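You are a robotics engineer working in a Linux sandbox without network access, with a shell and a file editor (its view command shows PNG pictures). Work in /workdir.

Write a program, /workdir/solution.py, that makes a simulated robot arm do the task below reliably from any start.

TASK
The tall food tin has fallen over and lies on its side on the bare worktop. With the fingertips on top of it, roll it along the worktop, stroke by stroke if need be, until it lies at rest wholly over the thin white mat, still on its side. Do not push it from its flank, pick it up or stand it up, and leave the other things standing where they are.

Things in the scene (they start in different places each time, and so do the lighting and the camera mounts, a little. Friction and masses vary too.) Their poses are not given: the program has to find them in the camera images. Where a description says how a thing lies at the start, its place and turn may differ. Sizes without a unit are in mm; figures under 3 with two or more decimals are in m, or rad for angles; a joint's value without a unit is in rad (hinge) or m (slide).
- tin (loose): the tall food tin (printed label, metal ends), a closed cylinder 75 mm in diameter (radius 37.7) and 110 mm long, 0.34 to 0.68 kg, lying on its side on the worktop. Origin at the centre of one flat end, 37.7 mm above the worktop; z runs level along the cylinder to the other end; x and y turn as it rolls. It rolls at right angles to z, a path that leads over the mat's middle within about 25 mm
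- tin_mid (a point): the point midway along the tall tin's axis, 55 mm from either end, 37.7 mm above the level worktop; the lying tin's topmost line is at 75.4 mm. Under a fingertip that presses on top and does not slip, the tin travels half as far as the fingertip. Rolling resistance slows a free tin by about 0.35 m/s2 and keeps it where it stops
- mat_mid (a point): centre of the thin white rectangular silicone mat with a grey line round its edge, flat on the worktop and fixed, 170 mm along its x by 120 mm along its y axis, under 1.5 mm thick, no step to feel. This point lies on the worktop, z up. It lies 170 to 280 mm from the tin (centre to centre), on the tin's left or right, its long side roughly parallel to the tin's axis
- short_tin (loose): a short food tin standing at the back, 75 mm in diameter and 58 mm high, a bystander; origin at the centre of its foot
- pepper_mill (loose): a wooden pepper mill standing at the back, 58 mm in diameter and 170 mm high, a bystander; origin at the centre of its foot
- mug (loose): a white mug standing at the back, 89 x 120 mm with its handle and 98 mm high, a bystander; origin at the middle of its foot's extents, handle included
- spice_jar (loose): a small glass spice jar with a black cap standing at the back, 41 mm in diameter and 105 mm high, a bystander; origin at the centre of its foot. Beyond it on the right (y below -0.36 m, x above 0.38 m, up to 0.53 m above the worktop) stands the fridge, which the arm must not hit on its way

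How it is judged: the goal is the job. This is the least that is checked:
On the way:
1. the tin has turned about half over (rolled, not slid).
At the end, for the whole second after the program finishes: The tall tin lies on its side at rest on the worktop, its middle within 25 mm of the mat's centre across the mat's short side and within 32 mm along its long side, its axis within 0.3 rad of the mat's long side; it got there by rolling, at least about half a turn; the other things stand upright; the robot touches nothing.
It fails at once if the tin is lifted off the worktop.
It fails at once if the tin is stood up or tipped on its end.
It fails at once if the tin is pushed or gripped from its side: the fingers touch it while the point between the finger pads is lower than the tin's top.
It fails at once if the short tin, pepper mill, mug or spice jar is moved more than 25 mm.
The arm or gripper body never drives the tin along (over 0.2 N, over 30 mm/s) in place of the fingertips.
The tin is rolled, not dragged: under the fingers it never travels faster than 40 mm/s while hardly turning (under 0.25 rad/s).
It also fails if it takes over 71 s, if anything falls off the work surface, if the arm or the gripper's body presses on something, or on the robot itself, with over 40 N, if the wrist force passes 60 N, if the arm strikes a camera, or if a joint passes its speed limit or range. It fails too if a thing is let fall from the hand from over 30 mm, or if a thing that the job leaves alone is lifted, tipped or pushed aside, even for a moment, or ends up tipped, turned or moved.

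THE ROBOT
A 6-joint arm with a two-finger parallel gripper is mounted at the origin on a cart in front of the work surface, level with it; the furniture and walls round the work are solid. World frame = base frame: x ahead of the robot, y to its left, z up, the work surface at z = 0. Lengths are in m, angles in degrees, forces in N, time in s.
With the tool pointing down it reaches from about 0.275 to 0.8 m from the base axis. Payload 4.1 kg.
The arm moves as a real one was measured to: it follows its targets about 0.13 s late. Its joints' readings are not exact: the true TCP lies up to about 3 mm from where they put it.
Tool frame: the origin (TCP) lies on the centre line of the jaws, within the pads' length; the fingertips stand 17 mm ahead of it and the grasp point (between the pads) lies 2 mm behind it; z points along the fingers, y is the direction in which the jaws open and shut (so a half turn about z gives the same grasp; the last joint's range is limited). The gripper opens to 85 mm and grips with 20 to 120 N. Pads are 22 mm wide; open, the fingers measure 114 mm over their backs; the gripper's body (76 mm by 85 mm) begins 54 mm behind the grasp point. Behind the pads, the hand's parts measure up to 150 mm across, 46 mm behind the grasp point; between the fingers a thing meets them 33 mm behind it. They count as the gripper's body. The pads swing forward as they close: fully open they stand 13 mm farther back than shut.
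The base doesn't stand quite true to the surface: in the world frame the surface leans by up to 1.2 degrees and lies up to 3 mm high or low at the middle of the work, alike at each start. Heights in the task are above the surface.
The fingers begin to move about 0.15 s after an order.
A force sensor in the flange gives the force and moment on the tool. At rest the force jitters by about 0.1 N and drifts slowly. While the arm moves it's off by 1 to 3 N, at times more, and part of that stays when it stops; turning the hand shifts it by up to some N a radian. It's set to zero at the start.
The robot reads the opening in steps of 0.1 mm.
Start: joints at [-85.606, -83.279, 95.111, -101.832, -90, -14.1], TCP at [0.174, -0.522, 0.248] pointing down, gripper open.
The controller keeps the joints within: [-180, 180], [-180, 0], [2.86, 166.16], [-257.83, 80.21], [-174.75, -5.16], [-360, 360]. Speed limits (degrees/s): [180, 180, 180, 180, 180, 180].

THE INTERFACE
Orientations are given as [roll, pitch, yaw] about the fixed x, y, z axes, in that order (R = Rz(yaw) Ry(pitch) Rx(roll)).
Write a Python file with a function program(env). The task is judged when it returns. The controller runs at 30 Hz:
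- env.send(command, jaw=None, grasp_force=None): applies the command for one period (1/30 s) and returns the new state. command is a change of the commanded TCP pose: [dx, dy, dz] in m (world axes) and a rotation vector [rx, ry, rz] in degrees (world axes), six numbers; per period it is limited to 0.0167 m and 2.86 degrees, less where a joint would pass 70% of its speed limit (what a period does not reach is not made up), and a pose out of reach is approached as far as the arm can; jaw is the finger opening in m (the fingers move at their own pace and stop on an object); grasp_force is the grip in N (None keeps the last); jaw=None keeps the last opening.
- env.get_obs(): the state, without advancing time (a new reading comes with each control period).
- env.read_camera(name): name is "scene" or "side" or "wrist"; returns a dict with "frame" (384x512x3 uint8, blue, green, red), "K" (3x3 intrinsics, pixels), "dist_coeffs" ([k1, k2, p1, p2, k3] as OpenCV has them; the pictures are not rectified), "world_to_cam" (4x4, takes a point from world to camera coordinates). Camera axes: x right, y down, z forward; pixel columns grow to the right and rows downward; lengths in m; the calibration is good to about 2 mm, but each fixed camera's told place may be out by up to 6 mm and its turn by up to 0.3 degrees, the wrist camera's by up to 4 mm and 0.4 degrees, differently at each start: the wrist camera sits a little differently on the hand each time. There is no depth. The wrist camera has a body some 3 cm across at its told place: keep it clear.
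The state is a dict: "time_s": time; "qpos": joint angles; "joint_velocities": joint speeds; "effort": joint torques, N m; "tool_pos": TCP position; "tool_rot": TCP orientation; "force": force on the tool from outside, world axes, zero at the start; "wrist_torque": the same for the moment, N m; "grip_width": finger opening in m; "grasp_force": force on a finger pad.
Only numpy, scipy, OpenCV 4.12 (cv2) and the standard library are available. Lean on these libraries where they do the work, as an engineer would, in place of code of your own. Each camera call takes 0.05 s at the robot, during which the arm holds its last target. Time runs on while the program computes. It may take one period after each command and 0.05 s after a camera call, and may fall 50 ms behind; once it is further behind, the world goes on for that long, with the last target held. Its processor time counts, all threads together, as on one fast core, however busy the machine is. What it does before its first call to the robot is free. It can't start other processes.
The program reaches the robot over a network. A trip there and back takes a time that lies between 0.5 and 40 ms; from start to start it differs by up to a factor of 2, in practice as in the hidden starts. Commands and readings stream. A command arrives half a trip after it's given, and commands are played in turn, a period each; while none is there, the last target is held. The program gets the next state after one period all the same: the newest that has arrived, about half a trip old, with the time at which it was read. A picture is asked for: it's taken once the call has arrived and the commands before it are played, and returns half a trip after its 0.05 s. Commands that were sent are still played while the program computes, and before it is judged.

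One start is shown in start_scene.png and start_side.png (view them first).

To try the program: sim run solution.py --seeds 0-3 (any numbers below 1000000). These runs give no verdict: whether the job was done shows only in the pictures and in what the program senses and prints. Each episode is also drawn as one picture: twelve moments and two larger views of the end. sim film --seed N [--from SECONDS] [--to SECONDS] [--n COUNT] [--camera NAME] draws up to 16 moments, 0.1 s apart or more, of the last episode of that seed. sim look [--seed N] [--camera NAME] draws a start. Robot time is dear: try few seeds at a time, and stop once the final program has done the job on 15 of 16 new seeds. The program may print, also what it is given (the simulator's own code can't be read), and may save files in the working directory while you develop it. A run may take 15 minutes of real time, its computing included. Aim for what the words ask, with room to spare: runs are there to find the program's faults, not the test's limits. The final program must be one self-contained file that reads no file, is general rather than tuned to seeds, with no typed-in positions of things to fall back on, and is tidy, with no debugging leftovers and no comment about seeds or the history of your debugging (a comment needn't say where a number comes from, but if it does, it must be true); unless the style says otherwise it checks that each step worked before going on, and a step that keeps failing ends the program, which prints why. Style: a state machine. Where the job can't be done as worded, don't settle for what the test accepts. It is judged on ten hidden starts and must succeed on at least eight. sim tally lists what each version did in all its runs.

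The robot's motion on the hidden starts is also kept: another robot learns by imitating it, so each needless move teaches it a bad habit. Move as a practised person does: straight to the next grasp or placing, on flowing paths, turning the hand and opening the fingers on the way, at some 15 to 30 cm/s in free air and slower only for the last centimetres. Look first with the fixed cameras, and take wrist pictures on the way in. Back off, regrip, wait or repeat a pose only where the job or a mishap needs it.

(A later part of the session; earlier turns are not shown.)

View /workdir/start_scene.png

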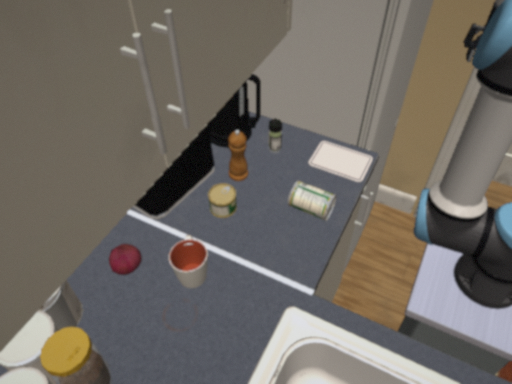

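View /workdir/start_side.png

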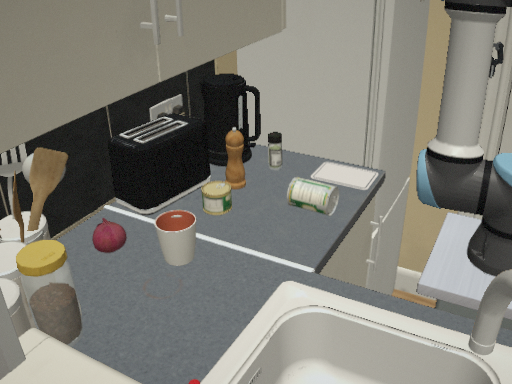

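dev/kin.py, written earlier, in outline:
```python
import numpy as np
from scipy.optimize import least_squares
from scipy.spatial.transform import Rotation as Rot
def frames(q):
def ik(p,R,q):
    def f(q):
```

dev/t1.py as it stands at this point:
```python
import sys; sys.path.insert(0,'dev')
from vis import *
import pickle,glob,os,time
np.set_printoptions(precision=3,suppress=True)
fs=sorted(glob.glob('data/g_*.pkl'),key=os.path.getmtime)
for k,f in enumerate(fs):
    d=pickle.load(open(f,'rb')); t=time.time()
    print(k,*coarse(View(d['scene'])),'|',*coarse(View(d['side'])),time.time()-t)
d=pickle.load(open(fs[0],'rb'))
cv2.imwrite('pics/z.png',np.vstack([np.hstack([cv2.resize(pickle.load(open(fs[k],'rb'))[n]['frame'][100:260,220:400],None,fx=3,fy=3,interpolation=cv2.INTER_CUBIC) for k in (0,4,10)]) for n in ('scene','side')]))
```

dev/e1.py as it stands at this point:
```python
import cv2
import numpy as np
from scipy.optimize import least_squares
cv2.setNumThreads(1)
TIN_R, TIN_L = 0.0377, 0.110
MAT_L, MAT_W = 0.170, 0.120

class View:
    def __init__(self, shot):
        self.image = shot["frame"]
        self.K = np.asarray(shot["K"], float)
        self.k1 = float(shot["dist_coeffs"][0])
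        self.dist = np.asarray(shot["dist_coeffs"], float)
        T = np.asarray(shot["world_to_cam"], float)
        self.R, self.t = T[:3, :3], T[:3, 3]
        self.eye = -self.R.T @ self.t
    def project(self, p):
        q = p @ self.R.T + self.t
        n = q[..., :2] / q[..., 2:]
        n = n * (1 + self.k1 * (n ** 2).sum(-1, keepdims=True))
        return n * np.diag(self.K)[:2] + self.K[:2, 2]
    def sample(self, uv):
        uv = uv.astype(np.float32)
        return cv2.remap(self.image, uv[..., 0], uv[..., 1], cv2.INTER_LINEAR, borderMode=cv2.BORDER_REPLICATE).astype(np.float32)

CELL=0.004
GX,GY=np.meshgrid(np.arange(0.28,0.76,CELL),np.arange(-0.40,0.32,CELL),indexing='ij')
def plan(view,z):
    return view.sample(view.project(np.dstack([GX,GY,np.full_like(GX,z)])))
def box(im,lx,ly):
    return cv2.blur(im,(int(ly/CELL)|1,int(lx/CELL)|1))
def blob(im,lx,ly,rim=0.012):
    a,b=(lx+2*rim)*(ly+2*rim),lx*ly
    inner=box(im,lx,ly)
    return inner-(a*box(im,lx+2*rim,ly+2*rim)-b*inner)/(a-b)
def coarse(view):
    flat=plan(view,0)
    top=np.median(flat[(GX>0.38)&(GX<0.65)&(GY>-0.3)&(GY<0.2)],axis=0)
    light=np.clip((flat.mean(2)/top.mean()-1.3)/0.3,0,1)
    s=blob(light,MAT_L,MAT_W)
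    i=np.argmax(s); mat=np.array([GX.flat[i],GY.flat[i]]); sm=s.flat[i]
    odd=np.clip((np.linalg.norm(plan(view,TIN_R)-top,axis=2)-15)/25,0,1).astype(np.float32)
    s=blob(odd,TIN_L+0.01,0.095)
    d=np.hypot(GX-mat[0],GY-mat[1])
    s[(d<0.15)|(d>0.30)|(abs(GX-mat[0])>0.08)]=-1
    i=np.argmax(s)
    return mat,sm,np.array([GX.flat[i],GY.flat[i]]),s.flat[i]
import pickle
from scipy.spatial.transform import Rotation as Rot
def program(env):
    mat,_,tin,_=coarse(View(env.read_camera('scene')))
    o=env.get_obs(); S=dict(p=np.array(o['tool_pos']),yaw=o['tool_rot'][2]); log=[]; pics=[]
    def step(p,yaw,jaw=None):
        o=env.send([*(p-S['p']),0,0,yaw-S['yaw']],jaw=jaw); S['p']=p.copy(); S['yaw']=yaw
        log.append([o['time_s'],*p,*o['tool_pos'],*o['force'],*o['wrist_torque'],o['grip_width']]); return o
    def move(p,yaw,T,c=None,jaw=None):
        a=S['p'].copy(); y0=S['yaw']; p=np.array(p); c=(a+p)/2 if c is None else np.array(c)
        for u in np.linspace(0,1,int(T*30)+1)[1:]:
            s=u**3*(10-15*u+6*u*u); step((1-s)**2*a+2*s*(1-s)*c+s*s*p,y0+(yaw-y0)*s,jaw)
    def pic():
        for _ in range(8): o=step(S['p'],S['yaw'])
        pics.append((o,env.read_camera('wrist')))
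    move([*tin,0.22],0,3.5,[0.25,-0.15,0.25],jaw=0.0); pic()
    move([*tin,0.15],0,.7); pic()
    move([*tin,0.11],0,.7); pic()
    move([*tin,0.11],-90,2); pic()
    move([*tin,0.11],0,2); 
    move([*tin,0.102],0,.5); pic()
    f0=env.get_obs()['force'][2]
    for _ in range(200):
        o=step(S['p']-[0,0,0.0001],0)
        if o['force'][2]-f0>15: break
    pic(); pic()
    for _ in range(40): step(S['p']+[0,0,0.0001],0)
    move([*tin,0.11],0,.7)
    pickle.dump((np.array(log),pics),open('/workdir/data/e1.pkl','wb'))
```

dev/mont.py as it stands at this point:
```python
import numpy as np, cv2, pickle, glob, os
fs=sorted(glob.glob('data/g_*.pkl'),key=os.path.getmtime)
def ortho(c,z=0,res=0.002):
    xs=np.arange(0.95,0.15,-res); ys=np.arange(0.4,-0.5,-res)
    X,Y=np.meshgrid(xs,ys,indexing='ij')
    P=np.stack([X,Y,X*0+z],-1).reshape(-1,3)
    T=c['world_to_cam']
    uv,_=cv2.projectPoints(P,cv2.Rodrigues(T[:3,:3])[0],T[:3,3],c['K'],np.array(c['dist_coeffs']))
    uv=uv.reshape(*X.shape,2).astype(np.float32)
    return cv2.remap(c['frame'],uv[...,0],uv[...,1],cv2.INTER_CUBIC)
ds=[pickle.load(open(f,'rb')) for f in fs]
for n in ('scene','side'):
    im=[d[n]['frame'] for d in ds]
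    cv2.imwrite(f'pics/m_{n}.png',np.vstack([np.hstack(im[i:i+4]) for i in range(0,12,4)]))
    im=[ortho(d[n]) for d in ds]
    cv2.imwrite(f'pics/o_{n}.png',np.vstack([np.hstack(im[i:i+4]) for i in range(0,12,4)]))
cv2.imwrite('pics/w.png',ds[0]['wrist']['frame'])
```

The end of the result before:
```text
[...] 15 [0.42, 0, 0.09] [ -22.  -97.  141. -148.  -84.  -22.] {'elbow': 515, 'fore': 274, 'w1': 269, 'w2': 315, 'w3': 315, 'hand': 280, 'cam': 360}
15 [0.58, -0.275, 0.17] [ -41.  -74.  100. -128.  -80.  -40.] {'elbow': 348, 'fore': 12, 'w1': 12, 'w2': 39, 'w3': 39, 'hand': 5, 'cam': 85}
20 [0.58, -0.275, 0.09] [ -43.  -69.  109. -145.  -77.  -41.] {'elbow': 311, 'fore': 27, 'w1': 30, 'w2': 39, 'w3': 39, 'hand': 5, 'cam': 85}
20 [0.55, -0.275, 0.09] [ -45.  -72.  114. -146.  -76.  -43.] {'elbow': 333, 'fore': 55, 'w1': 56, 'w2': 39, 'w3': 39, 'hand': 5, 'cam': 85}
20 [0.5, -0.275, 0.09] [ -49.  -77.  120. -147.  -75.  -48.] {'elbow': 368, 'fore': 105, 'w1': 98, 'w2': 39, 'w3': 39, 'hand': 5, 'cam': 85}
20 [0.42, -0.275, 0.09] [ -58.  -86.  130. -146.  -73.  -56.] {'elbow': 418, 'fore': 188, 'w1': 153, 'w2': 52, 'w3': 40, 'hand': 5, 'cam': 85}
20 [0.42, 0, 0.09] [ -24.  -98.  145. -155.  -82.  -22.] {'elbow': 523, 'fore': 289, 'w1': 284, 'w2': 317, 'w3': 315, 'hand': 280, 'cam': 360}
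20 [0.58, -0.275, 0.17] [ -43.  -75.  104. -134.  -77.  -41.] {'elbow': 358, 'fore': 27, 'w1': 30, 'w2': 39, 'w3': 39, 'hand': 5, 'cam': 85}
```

```bash
cd /workdir; cat > solution.py <<'E'
"""Roll the fallen tin onto the mat with the shut fingertips, stroke by stroke.

The fingertips land a little behind the tin's top, ride over it while it rolls under them, lift
off a little ahead of the top and swing back for the next stroke. The contact is stiff, so each
stroke follows the curve that rolling prescribes, and a Kalman filter keeps that curve true with
the felt force and the wrist pictures.

States: SURVEY -> APPROACH -> AIM -> TOUCH -> ROLL -> (SWING_BACK -> AIM ...) -> WITHDRAW -> CHECK
Lengths are in m, angles in rad, forces in N. A flat pose is (x, y, heading of the long axis).
"""
from enum import Enum, auto

import cv2
import numpy as np
from scipy.ndimage import uniform_filter1d
from scipy.spatial.transform import Rotation

cv2.setNumThreads(1)

PERIOD = 1 / 30
TIME_LIMIT = 62.0
UP = np.array([0.0, 0.0, 1.0])

TIN_RADIUS, TIN_LENGTH = 0.0377, 0.110
MAT_LENGTH, MAT_WIDTH = 0.170, 0.120
FRIDGE_CORNER = np.array([0.38, -0.36])

# The hand leans towards the base, which keeps the forearm off the fridge. The "tip" is the middle
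# of the shut fingertips' lowest edge; that edge runs in the rolling direction.
LEAN = np.radians(20)
TIP_IN_TOOL = np.array([-0.011, 0.0, 0.017])
TIP_HALF_WIDTH = 0.008
MAX_CONTACT_ANGLE = np.radians(30)      # how far from the tin's top the tip may bear

PRESS_FORCE, TOUCH_FORCE, FORCE_LIMIT = 12.0, 4.0, 35.0
CONTACT_STIFFNESS = 31e3                # N/m of measured tip height
COMMAND_STIFFNESS = 13e3                # N/m of commanded tip height
PRESS_DEPTH = PRESS_FORCE / COMMAND_STIFFNESS

GOAL_TOLERANCE = 0.010
MAX_MISHAPS = 4


class Failure(Exception):
    """The job cannot go on; the message says why."""


def axis_of(heading):
    return np.array([np.cos(heading), np.sin(heading), 0.0])


def left_of(heading):
    return np.array([-np.sin(heading), np.cos(heading), 0.0])


def centre_of(pose):
    return np.array([pose[0], pose[1], 0.0])


# ---------------------------------------------------------------------------------------- vision

class View:
    """One picture with its calibration."""

    def __init__(self, shot):
        self.image = cv2.GaussianBlur(shot["frame"].astype(np.float32), (0, 0), 0.7)
        self.K = np.asarray(shot["K"], float)
        self.distortion = np.asarray(shot["dist_coeffs"], float)
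        world_to_cam = np.asarray(shot["world_to_cam"], float)
        self.rvec = cv2.Rodrigues(world_to_cam[:3, :3])[0]
        self.tvec = world_to_cam[:3, 3].copy()
        self.eye = np.linalg.inv(world_to_cam)[:3, 3]

    def project(self, points):
        pixels = cv2.projectPoints(points.reshape(-1, 3), self.rvec, self.tvec, self.K, self.distortion)[0]
        return pixels.reshape(*points.shape[:-1], 2)

    def sample(self, pixels):
        """Colours at a grid of pixels; black outside the picture."""
        return cv2.remap(self.image, pixels.astype(np.float32), None, cv2.INTER_LINEAR)


def mat_outline(pose, eye):
    """Points on the mat's edges, and the edges' outward normals."""
    along, across = axis_of(pose[2]), left_of(pose[2])
    points, normals = [], []
    for normal, half, run, length in ((across, MAT_WIDTH / 2, along, MAT_LENGTH),
                                      (along, MAT_LENGTH / 2, across, MAT_WIDTH)):
        steps = np.arange(0.015, length - 0.014, 0.005) - length / 2
        for side in (-1, 1):
            points.append(centre_of(pose) + side * half * normal + np.outer(steps, run))
            normals.append(np.tile(side * normal, (len(steps), 1)))
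    return np.vstack(points), np.vstack(normals)


def tin_outline(pose, eye):
    """Points on the lying tin's silhouette as seen from eye, and its outward normals."""
    along = axis_of(pose[2])
    middle = centre_of(pose) + TIN_RADIUS * UP
    eye_along = (eye - middle) @ along
    to_eye = eye - middle - eye_along * along
    grazing = np.arccos(TIN_RADIUS / np.linalg.norm(to_eye))
    to_eye /= np.linalg.norm(to_eye)

    def radial(angles):
        return np.outer(np.cos(angles), to_eye) + np.outer(np.sin(angles), np.cross(along, to_eye))

    points, normals = [], []
    steps = np.linspace(-0.48, 0.48, 30) * TIN_LENGTH
    for side in (-1, 1):
        flank = radial(np.full(len(steps), side * grazing))
        points.append(middle + np.outer(steps, along) + TIN_RADIUS * flank)
        normals.append(flank)
        rim = radial(np.linspace(-0.9, 0.9, 14))
        if side * eye_along > TIN_LENGTH / 2:       # this end's face shows: its far rim bounds it
            rim = -rim
        points.append(middle + side * TIN_LENGTH / 2 * along + TIN_RADIUS * rim)
        normals.append(np.tile(side * along, (len(rim), 1)))
    return np.vstack(points), np.vstack(normals)


def align_once(view, outline, pose, span, counts):
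    """Try a grid of shifts (along, across, turn) of an outline; return the best pose and its score."""
    points, normals = outline(pose, view.eye)
    pixels, nudge = view.project(points), 1e-4
    # An edge lies in the plane through the eye that holds its tangent.
    tangents = view.project(points + nudge * edge_tangents(points)) - pixels
    outward = tangents[:, ::-1] * [1, -1] / np.linalg.norm(tangents, axis=1, keepdims=True)
    outward *= np.sign(np.sum(outward * (view.project(points + nudge * normals) - pixels), axis=1))[:, None]
    motions = (axis_of(pose[2]), left_of(pose[2]), np.cross(UP, points - centre_of(pose)))
    jacobian = np.array([np.sum(outward * (view.project(points + nudge * m) - pixels), axis=1)
                         for m in motions]) / nudge

    # Edge strength across the outline, in half pixels; an outer edge has calm ground beyond it.
    reach = int(2 * np.max(span @ np.abs(jacobian))) + 16
    offsets = np.arange(-reach, reach + 1) / 2
    profiles = view.sample(pixels[:, None] + offsets[:, None] * outward[:, None])
    contrast = np.linalg.norm(np.roll(profiles, -2, axis=1) - np.roll(profiles, 2, axis=1), axis=2)
    strength = contrast / (contrast + 20)
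    strength -= 0.7 * np.roll(uniform_filter1d(strength, 7, axis=1), -9, axis=1)
    hidden = uniform_filter1d((profiles.max(axis=2) < 28).astype(np.float32), 17, axis=1) > 0.01
    strength[hidden] = 0                            # behind the black hand, or out of the picture

    shifts = np.stack(np.meshgrid(*[np.linspace(-s, s, n) for s, n in zip(span, counts)]), -1).reshape(-1, 3)
    columns = (2 * shifts @ jacobian + reach + 0.5).astype(int)
    rows = np.arange(len(points))
    scores = strength[rows, columns].sum(axis=1)
    best = np.argmax(scores)
    seen = max(np.sum(~hidden[rows, columns[best]]), len(points) / 3)
    along, across, turn = shifts[best]
    return pose + along * axis_of(pose[2]) + across * left_of(pose[2]) + turn * UP, scores[best] / seen


def edge_tangents(points):
    """Unit directions from each outline point to its nearer neighbour in the list."""
    ahead, behind = np.roll(points, -1, axis=0) - points, np.roll(points, 1, axis=0) - points
    nearer = np.linalg.norm(ahead, axis=1) < np.linalg.norm(behind, axis=1)
    tangents = np.where(nearer[:, None], ahead, behind)
    return tangents / np.linalg.norm(tangents, axis=1, keepdims=True)


def align(view, outline, pose, span):
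    """Fit an outline to the picture within +-span (along, across, turn) of a pose."""
    span, counts = np.array(span), np.array([19, 33, 9])
    pose, _ = align_once(view, outline, pose, span, counts)
    return align_once(view, outline, pose, 2.5 * span / (counts - 1), (7, 13, 11))


def survey(view):
    """Find the mat and the tin in a fixed camera's picture; return their poses, or None."""
    cell, rim = 0.005, 0.012
    x, y = np.meshgrid(np.arange(0.28, 0.76, cell), np.arange(-0.40, 0.32, cell), indexing="ij")

    def plan(height):
        return view.sample(view.project(np.dstack([x, y, np.full_like(x, height)])))

    def patch_score(mask, length, width):
        def total(a, b):
            return cv2.boxFilter(mask, -1, (int(b / cell) | 1, int(a / cell) | 1)) * a * b
        inner, outer = total(length, width), total(length + 2 * rim, width + 2 * rim)
        return inner / (length * width) - (outer - inner) / (2 * rim * (length + width + 2 * rim))

    ground = plan(0.0)
    worktop = np.median(ground[(abs(x - x.mean()) < 0.14) & (abs(y - y.mean()) < 0.25)], axis=0)
    white = np.clip((ground.mean(axis=2) / worktop.mean() - 1.3) / 0.3, 0, 1)
    score = patch_score(white, MAT_LENGTH, MAT_WIDTH)
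    best = np.argmax(score)
    if score.flat[best] < 0.45:
        return None
    mat, _ = align(view, mat_outline, np.array([x.flat[best], y.flat[best], 0.0]), (0.02, 0.025, 0.2))

    not_worktop = np.clip((np.linalg.norm(plan(TIN_RADIUS) - worktop, axis=2) - 15) / 25, 0, 1)
    score = patch_score(not_worktop, TIN_LENGTH + 0.01, 2 * TIN_RADIUS + 0.02)
    distance = np.hypot(x - mat[0], y - mat[1])
    score[(distance < 0.15) | (distance > 0.30) | (abs(x - mat[0]) > 0.08)] = 0
    best = np.argmax(score)
    if score.flat[best] < 0.3:
        return None
    tin, _ = align(view, tin_outline, np.array([x.flat[best], y.flat[best], mat[2]]), (0.025, 0.025, 0.15))
    return mat, tin
E
cat > dev/t2.py <<'E'
import sys; sys.path.insert(0,'.')
from solution import *
import pickle,glob,os,time
np.set_printoptions(precision=3,suppress=True)
def draw(v,items,crop=None,s=3):
    im=cv2.resize(v.image.astype(np.uint8),None,fx=s,fy=s,interpolation=cv2.INTER_CUBIC)
    for o,p in items:
        for u in v.project(o(p,v.eye)[0]): cv2.circle(im,tuple(np.clip((u+.5)*s-.5,-9999,9999).round().astype(int)),1,(0,0,255),-1)
    return im if crop is None else im[crop[0]*s:crop[1]*s,crop[2]*s:crop[3]*s]
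if __name__=='__main__':
  fs=sorted(glob.glob('data/g_*.pkl'),key=os.path.getmtime); ims=[]
  for k,f in enumerate(fs):
    d=pickle.load(open(f,'rb'))
    for n in('scene','side'):
        t=time.time(); v=View(d[n]); m,c=survey(v); t=time.time()-t
        print(k,n,m,c,'off %.3f dist %.3f'%((m-c)@axis_of(c[2]),(m-c)@left_of(c[2])),round(t,3))
        if n=='scene': ims.append(draw(v,[(mat_outline,m),(tin_outline,c)],(120,280,220,385)))
  cv2.imwrite('pics/z.png',np.vstack([np.hstack(ims[i:i+4]) for i in (0,4,8)]))
  L,P=pickle.load(open('data/e1.pkl','rb')); ims=[]
  for o,s in P[:6]:
    t=time.time(); v=View(s); c,q=align(v,tin_outline,np.array([0.472,0.104,0]),(0.02,0.02,0.12)); print(c*1000,q,time.time()-t)
    ims.append(draw(v,[(tin_outline,c)],(80,320,170,430),2))
  cv2.imwrite('pics/w.png',np.vstack([np.hstack(ims[i:i+3]) for i in (0,3)]))
E
OMP_NUM_THREADS=1 python3 dev/t2.py
```

View /workdir/pics/z.png

View /workdir/pics/w.png

```text
0 scene [0.562 0.158 0.013] [ 0.567 -0.074 -0.006] off -0.006 dist 0.232 0.094
0 side [0.557 0.164 0.   ] [ 0.562 -0.083  0.038] off 0.005 dist 0.247 0.048
1 scene [ 0.456 -0.241 -0.062] [ 0.483  0.022 -0.081] off -0.005 dist -0.265 0.042
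1 side [ 0.457 -0.219 -0.062] [ 0.483  0.037 -0.053] off -0.012 dist -0.258 0.038
2 scene [ 0.453 -0.139 -0.05 ] [ 0.471  0.103 -0.116] off 0.010 dist -0.242 0.037
2 side [ 0.459 -0.135 -0.062] [ 0.478  0.11  -0.072] off -0.001 dist -0.246 0.039
3 scene [ 0.435 -0.146 -0.05 ] [ 0.449  0.065 -0.078] off 0.002 dist -0.211 0.055
3 side [ 0.435 -0.136 -0.062] [ 0.452  0.072 -0.081] off -0.000 dist -0.209 0.038
4 scene [0.516 0.019 0.   ] [ 0.524 -0.196  0.019] off -0.004 dist 0.216 0.039
4 side [0.515 0.014 0.013] [ 0.528 -0.218  0.172] off 0.027 dist 0.231 0.043
5 scene [ 0.518 -0.2    0.037] [0.501 0.023 0.019] off 0.013 dist -0.223 0.041
5 side [ 0.511 -0.187  0.037] [0.497 0.031 0.047] off 0.004 dist -0.219 0.056
6 scene [0.442 0.127 0.013] [ 0.449 -0.088  0.031] off 0.000 dist 0.215 0.042
6 side [0.435 0.124 0.013] [ 0.44  -0.093  0.022] off -0.000 dist 0.217 0.038
7 scene [ 0.499  0.134 -0.037] [ 0.488 -0.128 -0.028] off 0.003 dist 0.262 0.042
7 side [ 0.502  0.139 -0.037] [ 0.496 -0.138  0.028] off 0.014 dist 0.277 0.041
8 scene [ 0.536 -0.049  0.05 ] [0.533 0.162 0.041] off -0.005 dist -0.211 0.04
8 side [ 0.53  -0.049  0.037] [0.529 0.162 0.037] off -0.006 dist -0.211 0.037
9 scene [0.514 0.104 0.037] [ 0.523 -0.165  0.094] off 0.017 dist 0.268 0.041
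9 side [0.513 0.114 0.05 ] [ 0.52  -0.148  0.116] off 0.023 dist 0.261 0.047
10 scene [ 0.544 -0.239 -0.062] [ 0.555 -0.06  -0.053] off -0.002 dist -0.180 0.037
10 side [ 0.54  -0.227 -0.1  ] [ 0.552 -0.047 -0.1  ] off 0.005 dist -0.180 0.037
11 scene [ 0.425 -0.192 -0.05 ] [ 0.439  0.076 -0.144] off 0.025 dist -0.268 0.049
11 side [ 0.439 -0.189 -0.062] [ 0.454  0.077 -0.091] off 0.009 dist -0.267 0.049
[472.378  94.166 -82.5  ] 0.45940113067626953 0.014891862869262695
[472.016  93.01  -82.5  ] 0.4182138442993164 0.01534271240234375
[471.93   93.222 -82.5  ] 0.39649531576368546 0.015226364135742188
[ 474.253   96.759 -127.5  ] 0.33860001912931115 0.01664900779724121
[471.953  93.481 -90.   ] 0.4023944271935357 0.016089916229248047
[471.953  93.481 -90.   ] 0.4029482705252511 0.01580190658569336
```

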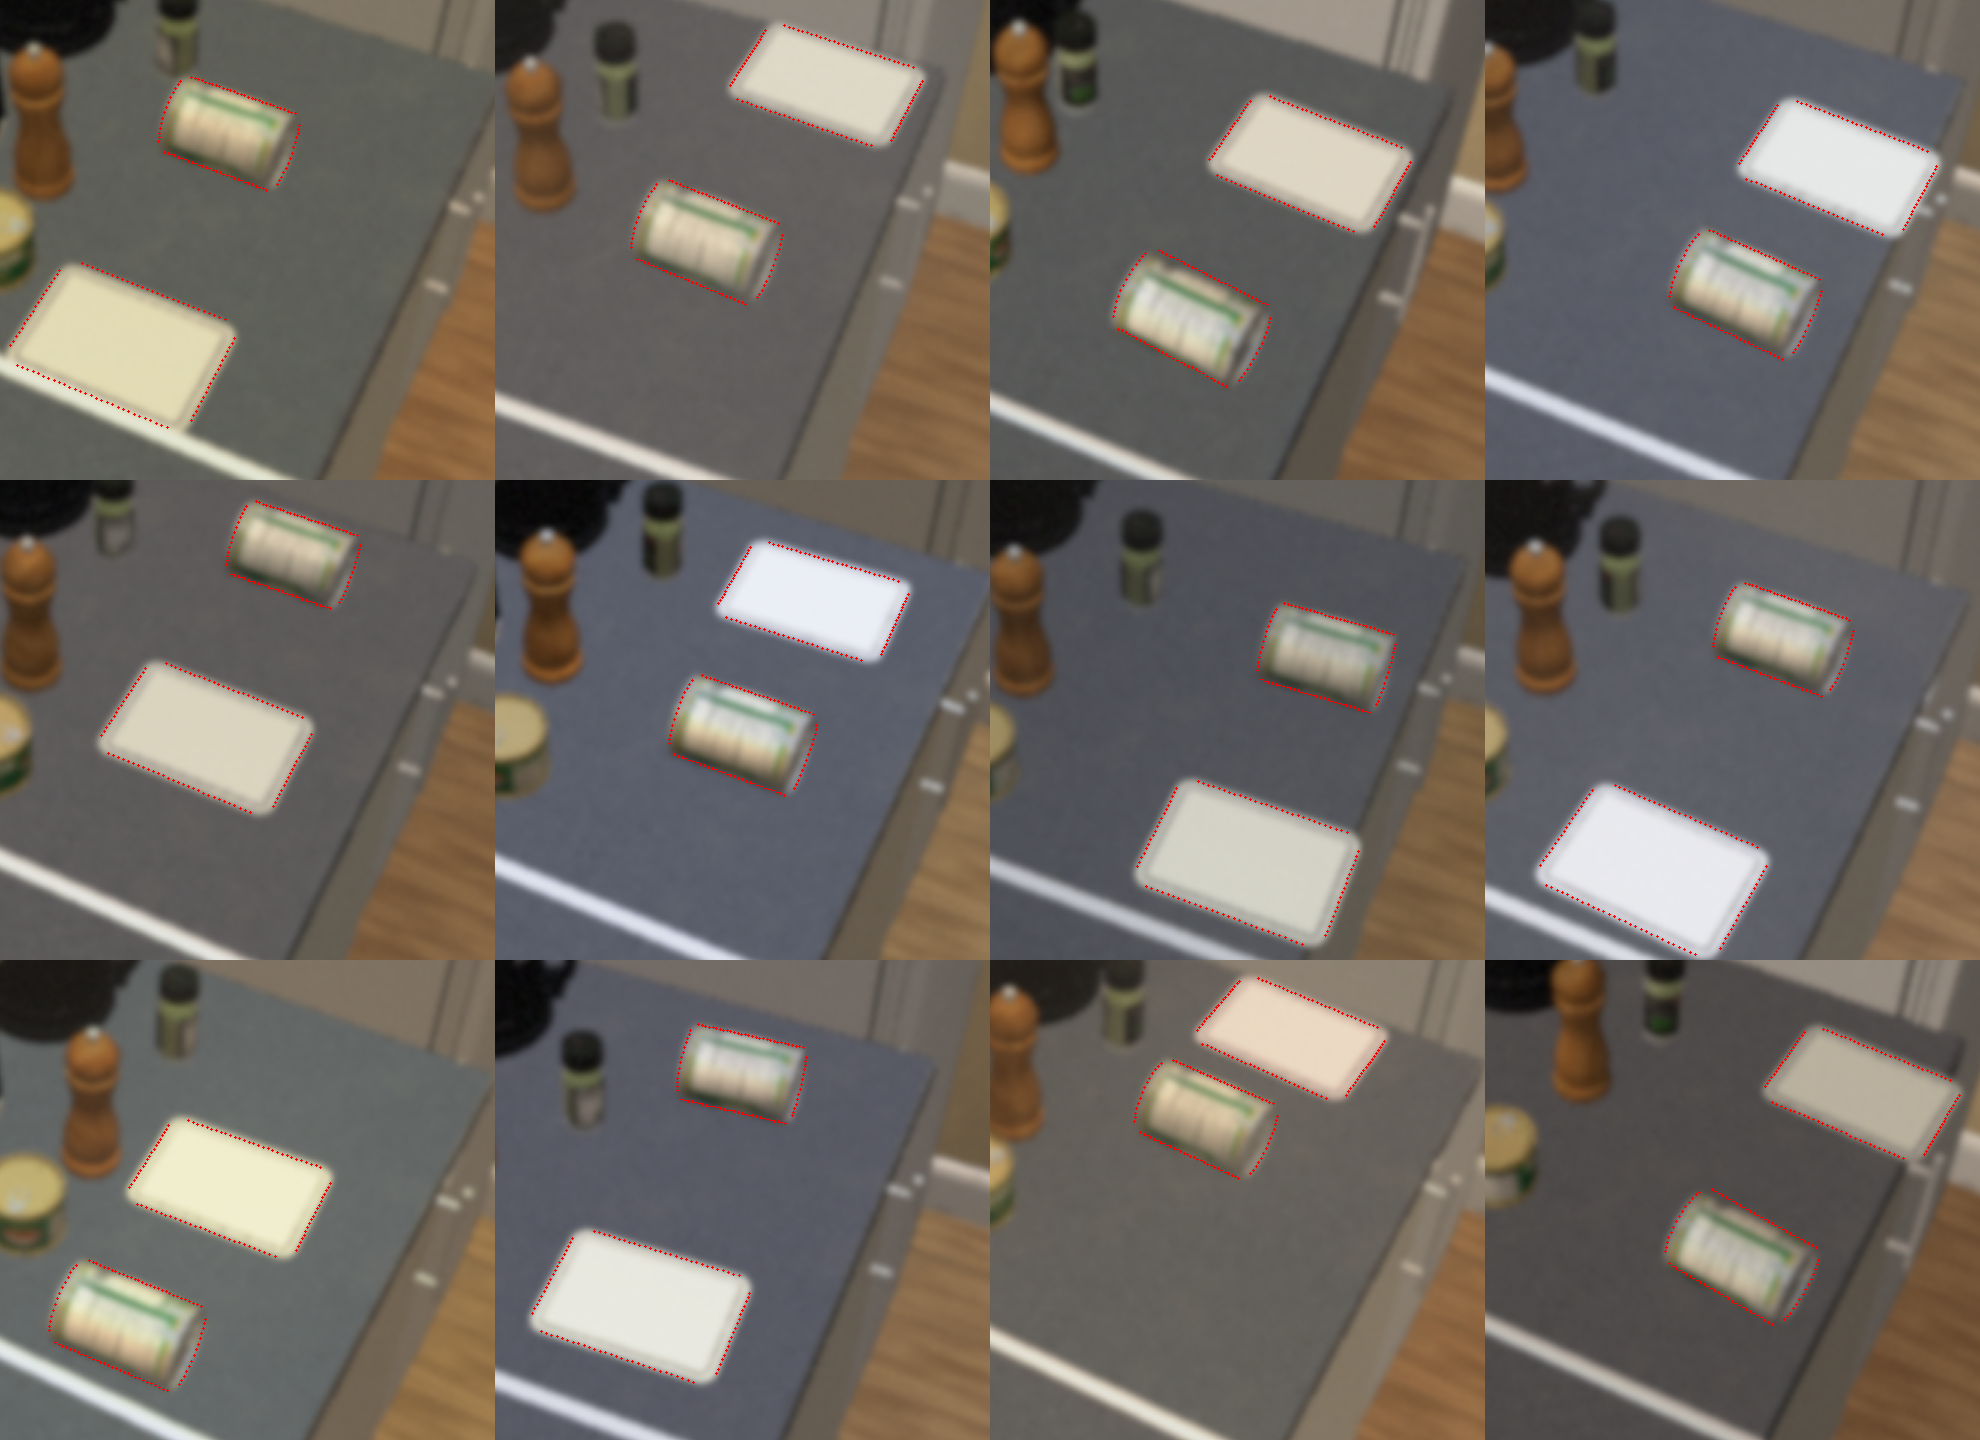

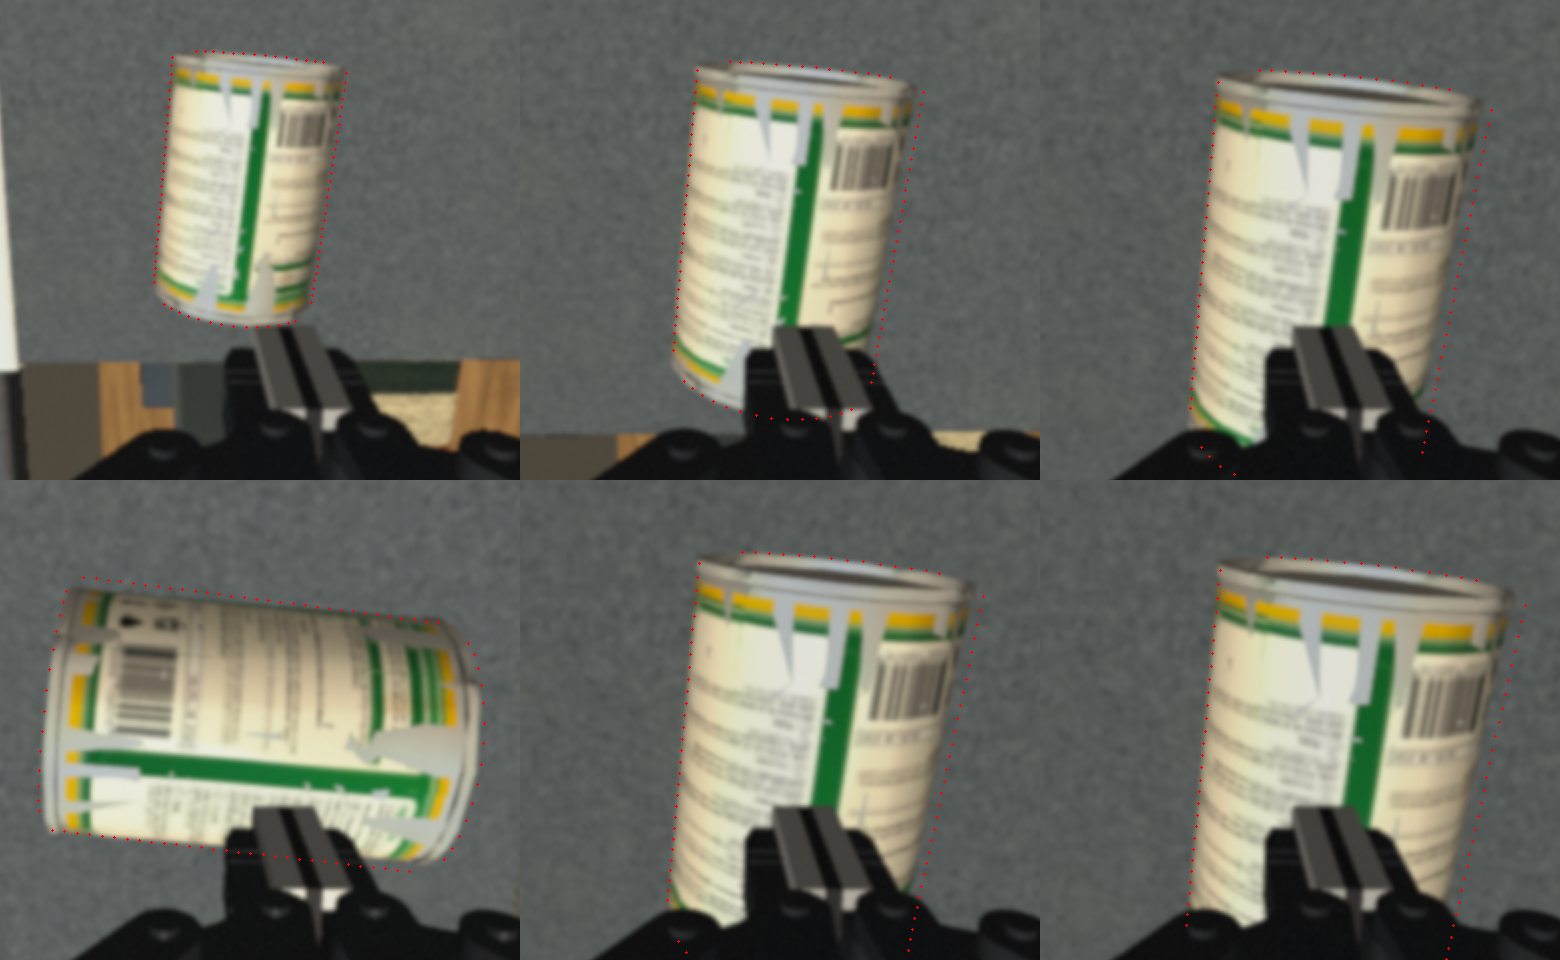

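```bash
cd /workdir; python3 - <<'E'
s=open('solution.py').read()
a=s.index('def align_once'); b=s.index('def survey')
s=s[:a]+'''def edge_tangents(points):
    """Unit directions from each outline point to the nearer of its neighbours in the list."""
    ahead, behind = np.roll(points, -1, axis=0) - points, np.roll(points, 1, axis=0) - points
    nearer = np.linalg.norm(ahead, axis=1) < np.linalg.norm(behind, axis=1)
    tangents = np.where(nearer[:, None], ahead, behind)
    return tangents / np.linalg.norm(tangents, axis=1, keepdims=True)


def align_once(view, outline, pose, span, counts):
    """Try a grid of changes (along, across, turn, swell) of an outline; return the best pose and score."""
    points, normals = outline(pose, view.eye)
    pixels = view.project(points)

    def image_motion(motion):
        return (view.project(points + 1e-4 * motion) - pixels) / 1e-4

    outward = image_motion(edge_tangents(points))[:, ::-1] * [1, -1]
    outward /= np.linalg.norm(outward, axis=1, keepdims=True)
    outward *= np.sign(np.sum(outward * image_motion(normals), axis=1, keepdims=True))
    motions = (axis_of(pose[2]), left_of(pose[2]), np.cross(UP, points - centre_of(pose)), normals)
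    jacobian = np.array([np.sum(outward * image_motion(motion), axis=1) for motion in motions])

    # Edge strength across the outline, in half pixels; an outer edge has calm ground beyond it.
    reach = int(2 * np.max(span @ np.abs(jacobian))) + 16
    offsets = np.arange(-reach, reach + 1) / 2
    profiles = view.sample(pixels[:, None] + offsets[:, None] * outward[:, None])
    contrast = np.linalg.norm(np.roll(profiles, -2, axis=1) - np.roll(profiles, 2, axis=1), axis=2)
    strength = contrast / (contrast + 20)
    strength -= 0.7 * np.roll(uniform_filter1d(strength, 7, axis=1), -9, axis=1)
    hidden = maximum_filter1d(profiles.max(axis=2) < 28, 17, axis=1)   # black hand, or out of the picture
    strength[hidden] = 0

    grid = np.meshgrid(*[np.linspace(-s, s, n) for s, n in zip(span, counts)])
    changes = np.stack(grid, axis=-1).reshape(-1, 4)
    columns = (2 * changes @ jacobian + reach + 0.5).astype(int)
    rows = np.arange(len(points))
    scores = strength[rows, columns].sum(axis=1)
    best = np.argmax(scores)
    seen = max(np.sum(~hidden[rows, columns[best]]), len(points) / 3)
    along, across, turn, _ = changes[best]
    return pose + along * axis_of(pose[2]) + across * left_of(pose[2]) + turn * UP, scores[best] / seen


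def align(view, outline, pose, span):
    """Fit an outline to the picture within +-span (along, across, turn) of a pose."""
    span, counts, swell = np.array(span), np.array([13, 31, 7]), 0.0015
    pose, _ = align_once(view, outline, pose, np.r_[span, swell], (*counts, 3))
    return align_once(view, outline, pose, np.r_[2.5 * span / (counts - 1), swell], (7, 11, 11, 9))


'''+s[b:]
s=s.replace("import uniform_filter1d","import maximum_filter1d, uniform_filter1d")
s=s.replace("TIN_RADIUS * flank","LABEL_RADIUS * flank").replace("TIN_RADIUS * rim","LABEL_RADIUS * rim")
s=s.replace("MAT_LENGTH, MAT_WIDTH = ","LABEL_RADIUS = 0.0363                   # the label lies a little inside the rims\nMAT_LENGTH, MAT_WIDTH = ")
s+='''

# --------------------------------------------------------------------------------------- rolling

def rolled_distance(lead):
    """How far the tin rolls while the tip goes from right above its top to `lead` ahead of it."""
    overhang = min(max(abs(lead) - TIP_HALF_WIDTH, 0.0), 0.95 * TIN_RADIUS)
    return np.sign(lead) * (min(abs(lead), TIP_HALF_WIDTH) + TIN_RADIUS * np.arcsin(overhang / TIN_RADIUS))


def drop_below_top(lead):
    """How far below the tin's top the tip is when it bears on the tin `lead` ahead of the top."""
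    overhang = min(max(abs(lead) - TIP_HALF_WIDTH, 0.0), 0.95 * TIN_RADIUS)
    return TIN_RADIUS - np.sqrt(TIN_RADIUS ** 2 - overhang ** 2)


LEADS = np.linspace(-0.042, 0.042, 337)
ROLLED = np.array([rolled_distance(lead) for lead in LEADS])
MAX_HALF_STROKE = TIP_HALF_WIDTH + TIN_RADIUS * MAX_CONTACT_ANGLE


def lead_for(rolled):
    return float(np.interp(rolled, ROLLED, LEADS))


class Track:
    """The line the tin rolls on, with a Kalman filter for the tin on it.

    A station is a distance along the line, towards the mat. The filter's state is the tin's
    station (during a stroke: at its start), the height of its top at station 0, the worktop's
    slope, and how much the wrist camera overstates stations.
    """

    def __init__(self, tin, mat):
        self.origin, self.heading = centre_of(tin), tin[2]
        self.sense = np.sign((centre_of(mat) - self.origin) @ left_of(tin[2]))
        self.state = np.array([0.0, 2 * TIN_RADIUS, 0.0, 0.0])
        self.covariance = np.diag([0.02, 0.003, 0.012, 0.003]) ** 2

    @property
    def axis(self):
        return axis_of(self.heading)

    @property
    def ahead(self):
        return self.sense * left_of(self.heading)

    @property
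    def tin_station(self):
        return self.state[0]

    def station(self, point):
        return (point - self.origin) @ self.ahead

    def point(self, station, height):
        return self.origin + station * self.ahead + height * UP

    def top(self, station):
        return self.state[1] + self.state[2] * station

    def expected_tin(self):
        """The pose at which the wrist camera should see the tin."""
        return self.point(self.state[0] + self.state[3], 0.0) + self.heading * UP

    def distance_to(self, pose):
        """How far the tin has to roll to a pose seen by the wrist camera."""
        return self.station(centre_of(pose)) - self.state[3] - self.state[0]

    def ride(self, landing, station, state=None):
        """The tin's station and the tip's height, for a tip that landed at `landing` and rolled on."""
        start, top, slope, _ = self.state if state is None else state
        centred = start - rolled_distance(landing - start)
        lead = np.interp(station - centred, LEADS + ROLLED, LEADS)
        return station - lead, top + slope * (station - lead) - drop_below_top(lead)

    def _correct(self, gradient, surprise, deviation):
        spread = self.covariance @ gradient
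        gain = spread / (gradient @ spread + deviation ** 2)
        self.state = self.state + gain * surprise
        self.covariance = self.covariance - np.outer(gain, spread)

    def _ride_gradient(self, landing, station):
        return np.array([np.subtract(self.ride(landing, station, self.state + step),
                                     self.ride(landing, station, self.state - step)) / 1e-3
                         for step in 5e-4 * np.eye(4)]).T

    def feel(self, landing, station, height):
        """Take in the height at which the tip would just touch the tin."""
        self.covariance[1, 1] += 3e-5 ** 2
        surprise = height - self.ride(landing, station)[1]
        self._correct(self._ride_gradient(landing, station)[1], surprise, 1.5e-4)

    def release(self, landing, station):
        """End a stroke: the tin stays where the tip has rolled it."""
        transition = np.eye(4)
        transition[0] = self._ride_gradient(landing, station)[0]
        self.state[0] = self.ride(landing, station)[0]
        self.covariance = transition @ self.covariance @ transition.T
        self.covariance[0, 0] += 0.002 ** 2

    def see(self, tin, weight):
        """Take in the tin's pose in a wrist picture; weight is its share in the line's course."""
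        station = self.station(centre_of(tin))
        surprise = station - self.state[0] - self.state[3]
        if abs(surprise) > 0.004:
            self.covariance[0, 0] += surprise ** 2
        self._correct(np.array([1.0, 0.0, 0.0, 1.0]), surprise, 7e-4)
        on_line = self.point(station, 0.0)
        on_line += weight * (centre_of(tin) - on_line)
        self.heading += weight * (tin[2] - self.heading)
        self.origin = on_line - station * self.ahead


# ---------------------------------------------------------------------------------------- motion

def ease(phase):
    """Minimum-jerk progress for a phase from 0 to 1."""
    phase = min(max(phase, 0.0), 1.0)
    return phase ** 3 * (10 - 15 * phase + 6 * phase ** 2)


def phases(duration):
    return np.linspace(0, 1, max(round(duration / PERIOD), 2) + 1)[1:]


def bezier(controls):
    """A Bezier curve as a function of the share of its length, and that length."""
    curve = BPoly(np.array(controls)[:, None], [0, 1])
    knots = np.linspace(0, 1, 200)
    lengths = np.r_[0, np.cumsum(np.linalg.norm(np.diff(curve(knots), axis=0), axis=1))]
    return (lambda share: curve(np.interp(share * lengths[-1], lengths, knots))), lengths[-1]


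def hand_rotation(heading):
    return Rotation.from_euler("xyz", [np.pi, -LEAN, heading])


class Arm:
    """Commands the tip's pose, with the fingers shut, and reports what the arm senses."""

    def __init__(self, env):
        self.env = env
        self.obs = env.get_obs()
        self.rotation = Rotation.from_euler("xyz", self.obs["tool_rot"], degrees=True)
        self.target = self.tip
        self.force_zero = np.zeros(3)

    @property
    def tip(self):
        rotation = Rotation.from_euler("xyz", self.obs["tool_rot"], degrees=True)
        return np.asarray(self.obs["tool_pos"]) + rotation.apply(TIP_IN_TOOL)

    @property
    def force(self):
        return np.asarray(self.obs["force"]) - self.force_zero

    def step(self, target, rotation=None):
        rotation = self.rotation if rotation is None else rotation
        shift = target - self.target - rotation.apply(TIP_IN_TOOL) + self.rotation.apply(TIP_IN_TOOL)
        turn = (rotation * self.rotation.inv()).as_rotvec(degrees=True)
        self.obs = self.env.send([*shift, *turn], jaw=0.0)
        self.target, self.rotation = np.array(target), rotation

    def follow(self, path, duration, rotation=None):
        """Move along path(share) through free air, turning to rotation; False if it meets something."""
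        turn = Slerp([0, 1], Rotation.concatenate([self.rotation, self.rotation if rotation is None else rotation]))
        for phase in phases(duration):
            self.step(path(ease(phase)), turn(ease(phase)))
            if np.linalg.norm(self.force) > BUMP_FORCE and phase > 0.6:
                return False
        return True

    def look(self, camera):
        return View(self.env.read_camera(camera))


# --------------------------------------------------------------------------------- state machine

class State(Enum):
    SURVEY = auto()
    APPROACH = auto()
    AIM = auto()
    TOUCH = auto()
    ROLL = auto()
    SWING_BACK = auto()
    WITHDRAW = auto()
    CHECK = auto()
    DONE = auto()


class Job:
    """One method for each state; each returns the next state."""

    def __init__(self, env):
        self.arm = Arm(env)
        self.mat = self.track = None
        self.landing = 0.0          # the station at which the tip comes down on the tin
        self.mishaps = 0

    def run(self):
        state = State.SURVEY
        while state is not State.DONE:
            if self.arm.obs["time_s"] > TIME_LIMIT and state is State.AIM:
                raise Failure("out of time")
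            state = getattr(self, state.name.lower())()

    def mishap(self, reason):
        """Note a step that went wrong; the job goes on from a fresh look from above."""
        print(f"mishap: {reason}")
        self.mishaps += 1
        return State.WITHDRAW

    def stroke_length(self):
        """The tin's travel in the next stroke: the rest of the way, in equal shares."""
        distance = self.track.distance_to(self.mat)
        strokes = max(np.ceil((abs(distance) - 0.003) / (2 * MAX_HALF_STROKE)), 1)
        return np.clip(distance / strokes, -2 * MAX_HALF_STROKE, 2 * MAX_HALF_STROKE)

    def landing_point(self):
        """Where the tip hovers before the next stroke: clear of the tin by what its height is in doubt."""
        track = self.track
        station = track.tin_station - lead_for(self.stroke_length() / 2)
        gap = 0.0012 + 1.5 * np.sqrt(track.covariance[1, 1])
        return track.point(station, track.ride(station, station)[1] + gap)

    def find_tin(self, view, span, weight):
        tin, score = align(view, tin_outline, self.track.expected_tin(), span)
        DBG('tin', view, tin, score, self.track.expected_tin())
        if score > MIN_TIN_SCORE:
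            self.track.see(tin, weight)
        return score > MIN_TIN_SCORE

    def find_mat(self, view):
        mat, score = align(view, mat_outline, self.mat, (0.02, 0.025, 0.06))
        DBG('mat', view, mat, score, self.mat)
        if score > MIN_MAT_SCORE:
            self.mat = mat
        return score > MIN_MAT_SCORE

    def survey(self):
        for camera in ("scene", "side"):
            found = survey(self.arm.look(camera))
            if found is not None:
                self.mat, tin = found
                self.track = Track(tin, self.mat)
                return State.APPROACH
        raise Failure("the fixed cameras show no tin beside a mat")

    def approach(self):
        """One sweep round the fridge's corner and down to the tin, corrected by a picture on the way."""
        arm, start, goal = self.arm, self.arm.target, self.landing_point()
        inside = FRIDGE_CORNER + [-0.14, 0.17]
        path, length = bezier([start, [*inside, start[2]], goal + [-0.03, 0.03, 0.17], goal + 0.09 * UP, goal])
        turn = Slerp([0, 1], Rotation.concatenate([arm.rotation, hand_rotation(self.track.heading)]))
        duration = 0.7 + length / 0.27
        looked, shift, twist = None, np.zeros(3), 0.0
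        for phase in phases(duration):
            share = cruise(phase)
            if looked is None and (1 - share) * length < 0.075:
                looked, heading = phase, self.track.heading
                if self.find_tin(arm.look("wrist"), (0.025, 0.035, 0.12), 1.0):
                    shift, twist = self.landing_point() - goal, self.track.heading - heading
                else:
                    return self.mishap("the wrist camera does not show the tin")
            blend = 0.0 if looked is None else ease((phase - looked) / (0.97 - looked))
            arm.step(path(share) + blend * shift, Rotation.from_rotvec(blend * twist * UP) * turn(ease(phase / 0.8)))
            if np.linalg.norm(arm.force) > BUMP_FORCE:
                return self.mishap("the hand met something on its way in")
        return State.AIM

    def aim(self):
        """Check from the landing point that the tin lies where it is expected."""
        view = self.arm.look("wrist")
        if not self.find_tin(view, (0.008, 0.012, 0.05), 0.5):
            return self.mishap("the wrist camera does not show the tin")
        if abs(self.track.distance_to(self.mat)) < 0.14:
            self.find_mat(view)
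        self.landing = self.track.station(self.arm.target)
        if abs(rolled_distance(self.landing - self.track.tin_station)) > MAX_HALF_STROKE + 0.005:
            return State.SWING_BACK
        return State.TOUCH

    def feel_tin(self):
        """Tell the filter at what height the tip would just touch; in free air, that is lower down."""
        arm, track = self.arm, self.track
        station, force = track.station(arm.tip), arm.force[2]
        height = arm.tip[2] + max(force, 0.0) / CONTACT_STIFFNESS
        if force > TOUCH_FORCE or height < track.ride(self.landing, station)[1]:
            track.feel(self.landing, station, height)

    def touch(self):
        arm, track = self.arm, self.track
        lowest = arm.target[2] - 0.007 - 4 * np.sqrt(track.covariance[1, 1])
        while arm.force[2] < TOUCH_FORCE:
            if arm.target[2] < lowest:
                return self.mishap("the fingertips found no tin")
            bearing = track.ride(self.landing, self.landing)[1]
            height = max(arm.target[2] - TOUCH_SPEED * PERIOD, min(arm.target[2], bearing - 1.3 * PRESS_DEPTH))
            arm.step(arm.target + (height - arm.target[2]) * UP)
            self.feel_tin()
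        return State.ROLL

    def roll(self):
        arm, track, landing = self.arm, self.track, self.landing
        distance = track.distance_to(self.mat)
        last = abs(distance) < 2 * MAX_HALF_STROKE + 0.003
        stroke = self.stroke_length()
        aside = (arm.target - track.origin) @ track.axis
        light = 0
        for phase in phases(0.5 + 10 * abs(stroke)):
            before_top = rolled_distance(track.tin_station - landing)
            after_top = np.clip(stroke - before_top, -MAX_HALF_STROKE - 0.002, MAX_HALF_STROKE + 0.002)
            end = track.tin_station + before_top + after_top + lead_for(after_top)
            station = landing + ease(phase) * (end - landing)
            height = track.ride(landing, station)[1] - PRESS_DEPTH
            aside += AXIAL_GIVE * (arm.force @ track.axis)
            arm.step(track.point(station, height) + aside * track.axis)
            self.feel_tin()
            light = light + 1 if arm.force[2] < TOUCH_FORCE / 2 else 0
            if np.linalg.norm(arm.force) > FORCE_LIMIT or light > 8:
                track.release(landing, track.station(arm.target))
                return self.mishap("the fingertips lost their even bearing on the tin")
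        track.release(landing, station)
        return State.WITHDRAW if abs(track.distance_to(self.mat)) < GOAL_TOLERANCE / 2 else State.SWING_BACK

    def swing_back(self):
        """Lift off and arc over the tin's top to the next landing point."""
        start, goal = self.arm.target, self.landing_point()
        peak = max(self.track.top(self.track.tin_station) + 0.016, start[2])
        path, length = bezier([start, [*start[:2], peak], [*goal[:2], peak], goal])
        if not self.arm.follow(path, 0.45 + length / 0.25, hand_rotation(self.track.heading)):
            return self.mishap("the fingertips met the tin on their way back")
        return State.AIM

    def withdraw(self):
        start = self.arm.target
        goal = np.r_[start[:2], max(self.track.top(self.track.tin_station) + 0.06, start[2])]
        self.arm.follow(lambda share: start + share * (goal - start), 0.7)
        return State.CHECK

    def check(self):
        """Look from above whether the tin lies on the mat."""
        if self.mishaps >= MAX_MISHAPS:
            raise Failure("too many mishaps")
        view = self.arm.look("wrist")
        if not self.find_tin(view, (0.02, 0.035, 0.1), 1.0):
            self.mishaps += 1
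            return State.CHECK
        distance = self.track.distance_to(self.mat)
        if abs(distance) < 0.14:
            self.find_mat(view)
            distance = self.track.distance_to(self.mat)
        if abs(distance) > GOAL_TOLERANCE:
            return State.SWING_BACK
        offset = self.track.expected_tin() - self.mat
        print(f"tin on the mat: {1000 * offset @ left_of(self.mat[2]):.0f} mm across and "
              f"{1000 * offset @ axis_of(self.mat[2]):.0f} mm along from its centre, turned {offset[2]:.2f} rad")
        return State.DONE


def cruise(phase):
    """Progress with a smooth start, a steady middle and a long, smooth stop."""
    return float(CRUISE(phase) / CRUISE(1.0))


CRUISE = PchipInterpolator([0, 0.22, 0.6, 1], [0, 1, 1, 0]).antiderivative()


def DBG(*a):
    pass


def program(env):
    try:
        Job(env).run()
    except Failure as failure:
        print(f"stopped: {failure}")
'''
s=s.replace("from scipy.spatial.transform import Rotation","from scipy.spatial.transform import Rotation, Slerp").replace("from scipy.ndimage","from scipy.interpolate import BPoly, PchipInterpolator\nfrom scipy.ndimage")
s=s.replace("GOAL_TOLERANCE = ","BUMP_FORCE = 12.0\nTOUCH_SPEED = 0.015\nAXIAL_GIVE = 1e-5\nMIN_TIN_SCORE, MIN_MAT_SCORE = 0.2, 0.2\nGOAL_TOLERANCE = ")
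open('solution.py','w').write(s)
E
OMP_NUM_THREADS=1 python3 dev/t2.py | tail -12
cat > dev/hook.py <<'E'

import pickle, time as _t
_LOG=[];_PICS=[];_cur=['']
_step=Arm.step
def _s(self,target,rotation=None):
    _step(self,target,rotation)
    tr=_J[0].track
    _LOG.append((_cur[0],[self.obs['time_s'],*self.target,*self.tip,*self.force,*tr.state,tr.station(self.target),tr.station(self.tip),*self.obs['qpos']]))
Arm.step=_s
for _n in State:
    if _n is State.DONE: continue
    def _w(f,n):
        def g(self): _cur[0]=n; return f(self)
        return g
    setattr(Job,_n.name.lower(),_w(getattr(Job,_n.name.lower()),_n.name))
_J=[]
_init=Job.__init__
def _i(self,env): _J.append(self); _init(self,env)
Job.__init__=_i
_look=Arm.look
def _l(self,cam):
    shot=self.env.read_camera(cam); v=View(shot); v.shot=shot; return v
Arm.look=_l
_align=align
def align(view,outline,pose,span):
    r=_align(view,outline,pose,span)
    _PICS.append((_cur[0],outline.__name__,view.shot,pose.copy(),span,r[0].copy(),r[1])); return r
_prog=program
def program(env):
    try: _prog(env)
    finally:
        tag=_t.time_ns()%10**12
        fin={n:env.read_camera(n) for n in('scene','side','wrist')}
        pickle.dump((_LOG,_PICS,fin),open('/workdir/data/r_%d.pkl'%tag,'wb')); print('log',tag)
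E
cat > dev/path.py <<'E'
import sys; sys.path[:0]=['.','dev']
from solution import *
import kin
class Env:
    def __init__(s): s.p=np.array([0.17448,-0.52157,0.24831]); s.R=Rotation.from_euler('xyz',[180,0,-71.505],degrees=True); s.q=kin.q0; s.log=[]
    def get_obs(s): return dict(tool_pos=s.p,tool_rot=s.R.as_euler('xyz',degrees=True),force=np.zeros(3),time_s=0)
    def send(s,c,jaw=None):
        s.p=s.p+c[:3]; s.R=Rotation.from_rotvec(c[3:],degrees=True)*s.R; q=kin.ik(s.p,s.R.as_matrix(),s.q)
        s.log.append((s.p,np.linalg.norm(c[:3])*30,np.linalg.norm(c[3:]),np.degrees(abs(q-s.q)).max()*30,kin.clear(q),q)); s.q=q; return s.get_obs()
for tin,my in (([0.58,-0.25,0.08],0),([0.58,-0.25,-0.08],0),([0.42,-0.25,0],0),([0.42,0,0],-.2),([0.41,0.17,0],-.05),([0.58,0.17,0],-.05)):
    e=Env(); j=Job(e); j.mat=np.array([tin[0],my,0]); j.track=Track(np.array(tin),j.mat); j.find_tin=lambda *a:True; j.arm.look=lambda c:None; j.approach()
    L=e.log
    print(tin,len(L)/30,'v %.2f rot %.2f qd %.0f q3 %.0f rmin %.3f'%(max(l[1] for l in L),max(l[2] for l in L),max(l[3] for l in L),max(np.degrees(l[5][2]) for l in L),min(np.hypot(*l[0][:2]) for l in L)),{k:min(l[4][k] for l in L) for k in L[0][4]})
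E
python3 dev/path.py
```

```text
9 scene [0.515 0.104 0.05 ] [ 0.522 -0.165  0.087] off 0.017 dist 0.268 0.087
9 side [0.514 0.114 0.067] [ 0.52  -0.147  0.104] off 0.021 dist 0.260 0.11
10 scene [ 0.544 -0.239 -0.067] [ 0.554 -0.059 -0.042] off -0.003 dist -0.181 0.083
10 side [ 0.54  -0.224 -0.067] [ 0.552 -0.046 -0.042] off -0.005 dist -0.178 0.121
11 scene [ 0.426 -0.194 -0.067] [ 0.439  0.076 -0.117] off 0.019 dist -0.269 0.088
11 side [ 0.439 -0.19  -0.067] [ 0.454  0.078 -0.054] off -0.000 dist -0.268 0.102
[471.973  94.334 -90.   ] 0.573748884529903 0.03818941116333008
[472.     94.667 -90.   ] 0.5403034068919994 0.0370023250579834
[472.027  94.999 -90.   ] 0.5104568799336752 0.03837013244628906
[473.976  96.443 -90.   ] 0.5128399033144296 0.03628802299499512
[472.027  94.999 -90.   ] 0.51648039287991 0.036351680755615234
[472.027  94.999 -90.   ] 0.4826384530940526 0.03659629821777344
[0.58, -0.25, 0.08] 3.0 v 0.28 rot 2.04 qd 34 q3 117 rmin 0.436 {'elbow': 310, 'fore': 18, 'w1': 21, 'w2': 33, 'w3': 33, 'hand': 5, 'cam': 11}
[0.58, -0.25, -0.08] 2.966666666666667 v 0.28 rot 1.83 qd 35 q3 118 rmin 0.435 {'elbow': 315, 'fore': 28, 'w1': 30, 'w2': 47, 'w3': 42, 'hand': 7, 'cam': 11}
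[0.42, -0.25, 0] 2.533333333333333 v 0.27 rot 2.28 qd 49 q3 129 rmin 0.407 {'elbow': 338, 'fore': 184, 'w1': 151, 'w2': 50, 'w3': 40, 'hand': 6, 'cam': 51}
[0.42, 0, 0] 3.2333333333333334 v 0.29 rot 1.78 qd 57 q3 143 rmin 0.336 {'elbow': 338, 'fore': 290, 'w1': 163, 'w2': 135, 'w3': 114, 'hand': 99, 'cam': 67}
[0.41, 0.17, 0] 3.7666666666666666 v 0.30 rot 1.53 qd 70 q3 137 rmin 0.306 {'elbow': 338, 'fore': 290, 'w1': 163, 'w2': 134, 'w3': 120, 'hand': 100, 'cam': 74}
[0.58, 0.17, 0] 4.033333333333333 v 0.30 rot 1.43 qd 52 q3 128 rmin 0.360 {'elbow': 338, 'fore': 281, 'w1': 160, 'w2': 117, 'w3': 101, 'hand': 87, 'cam': 51}
```

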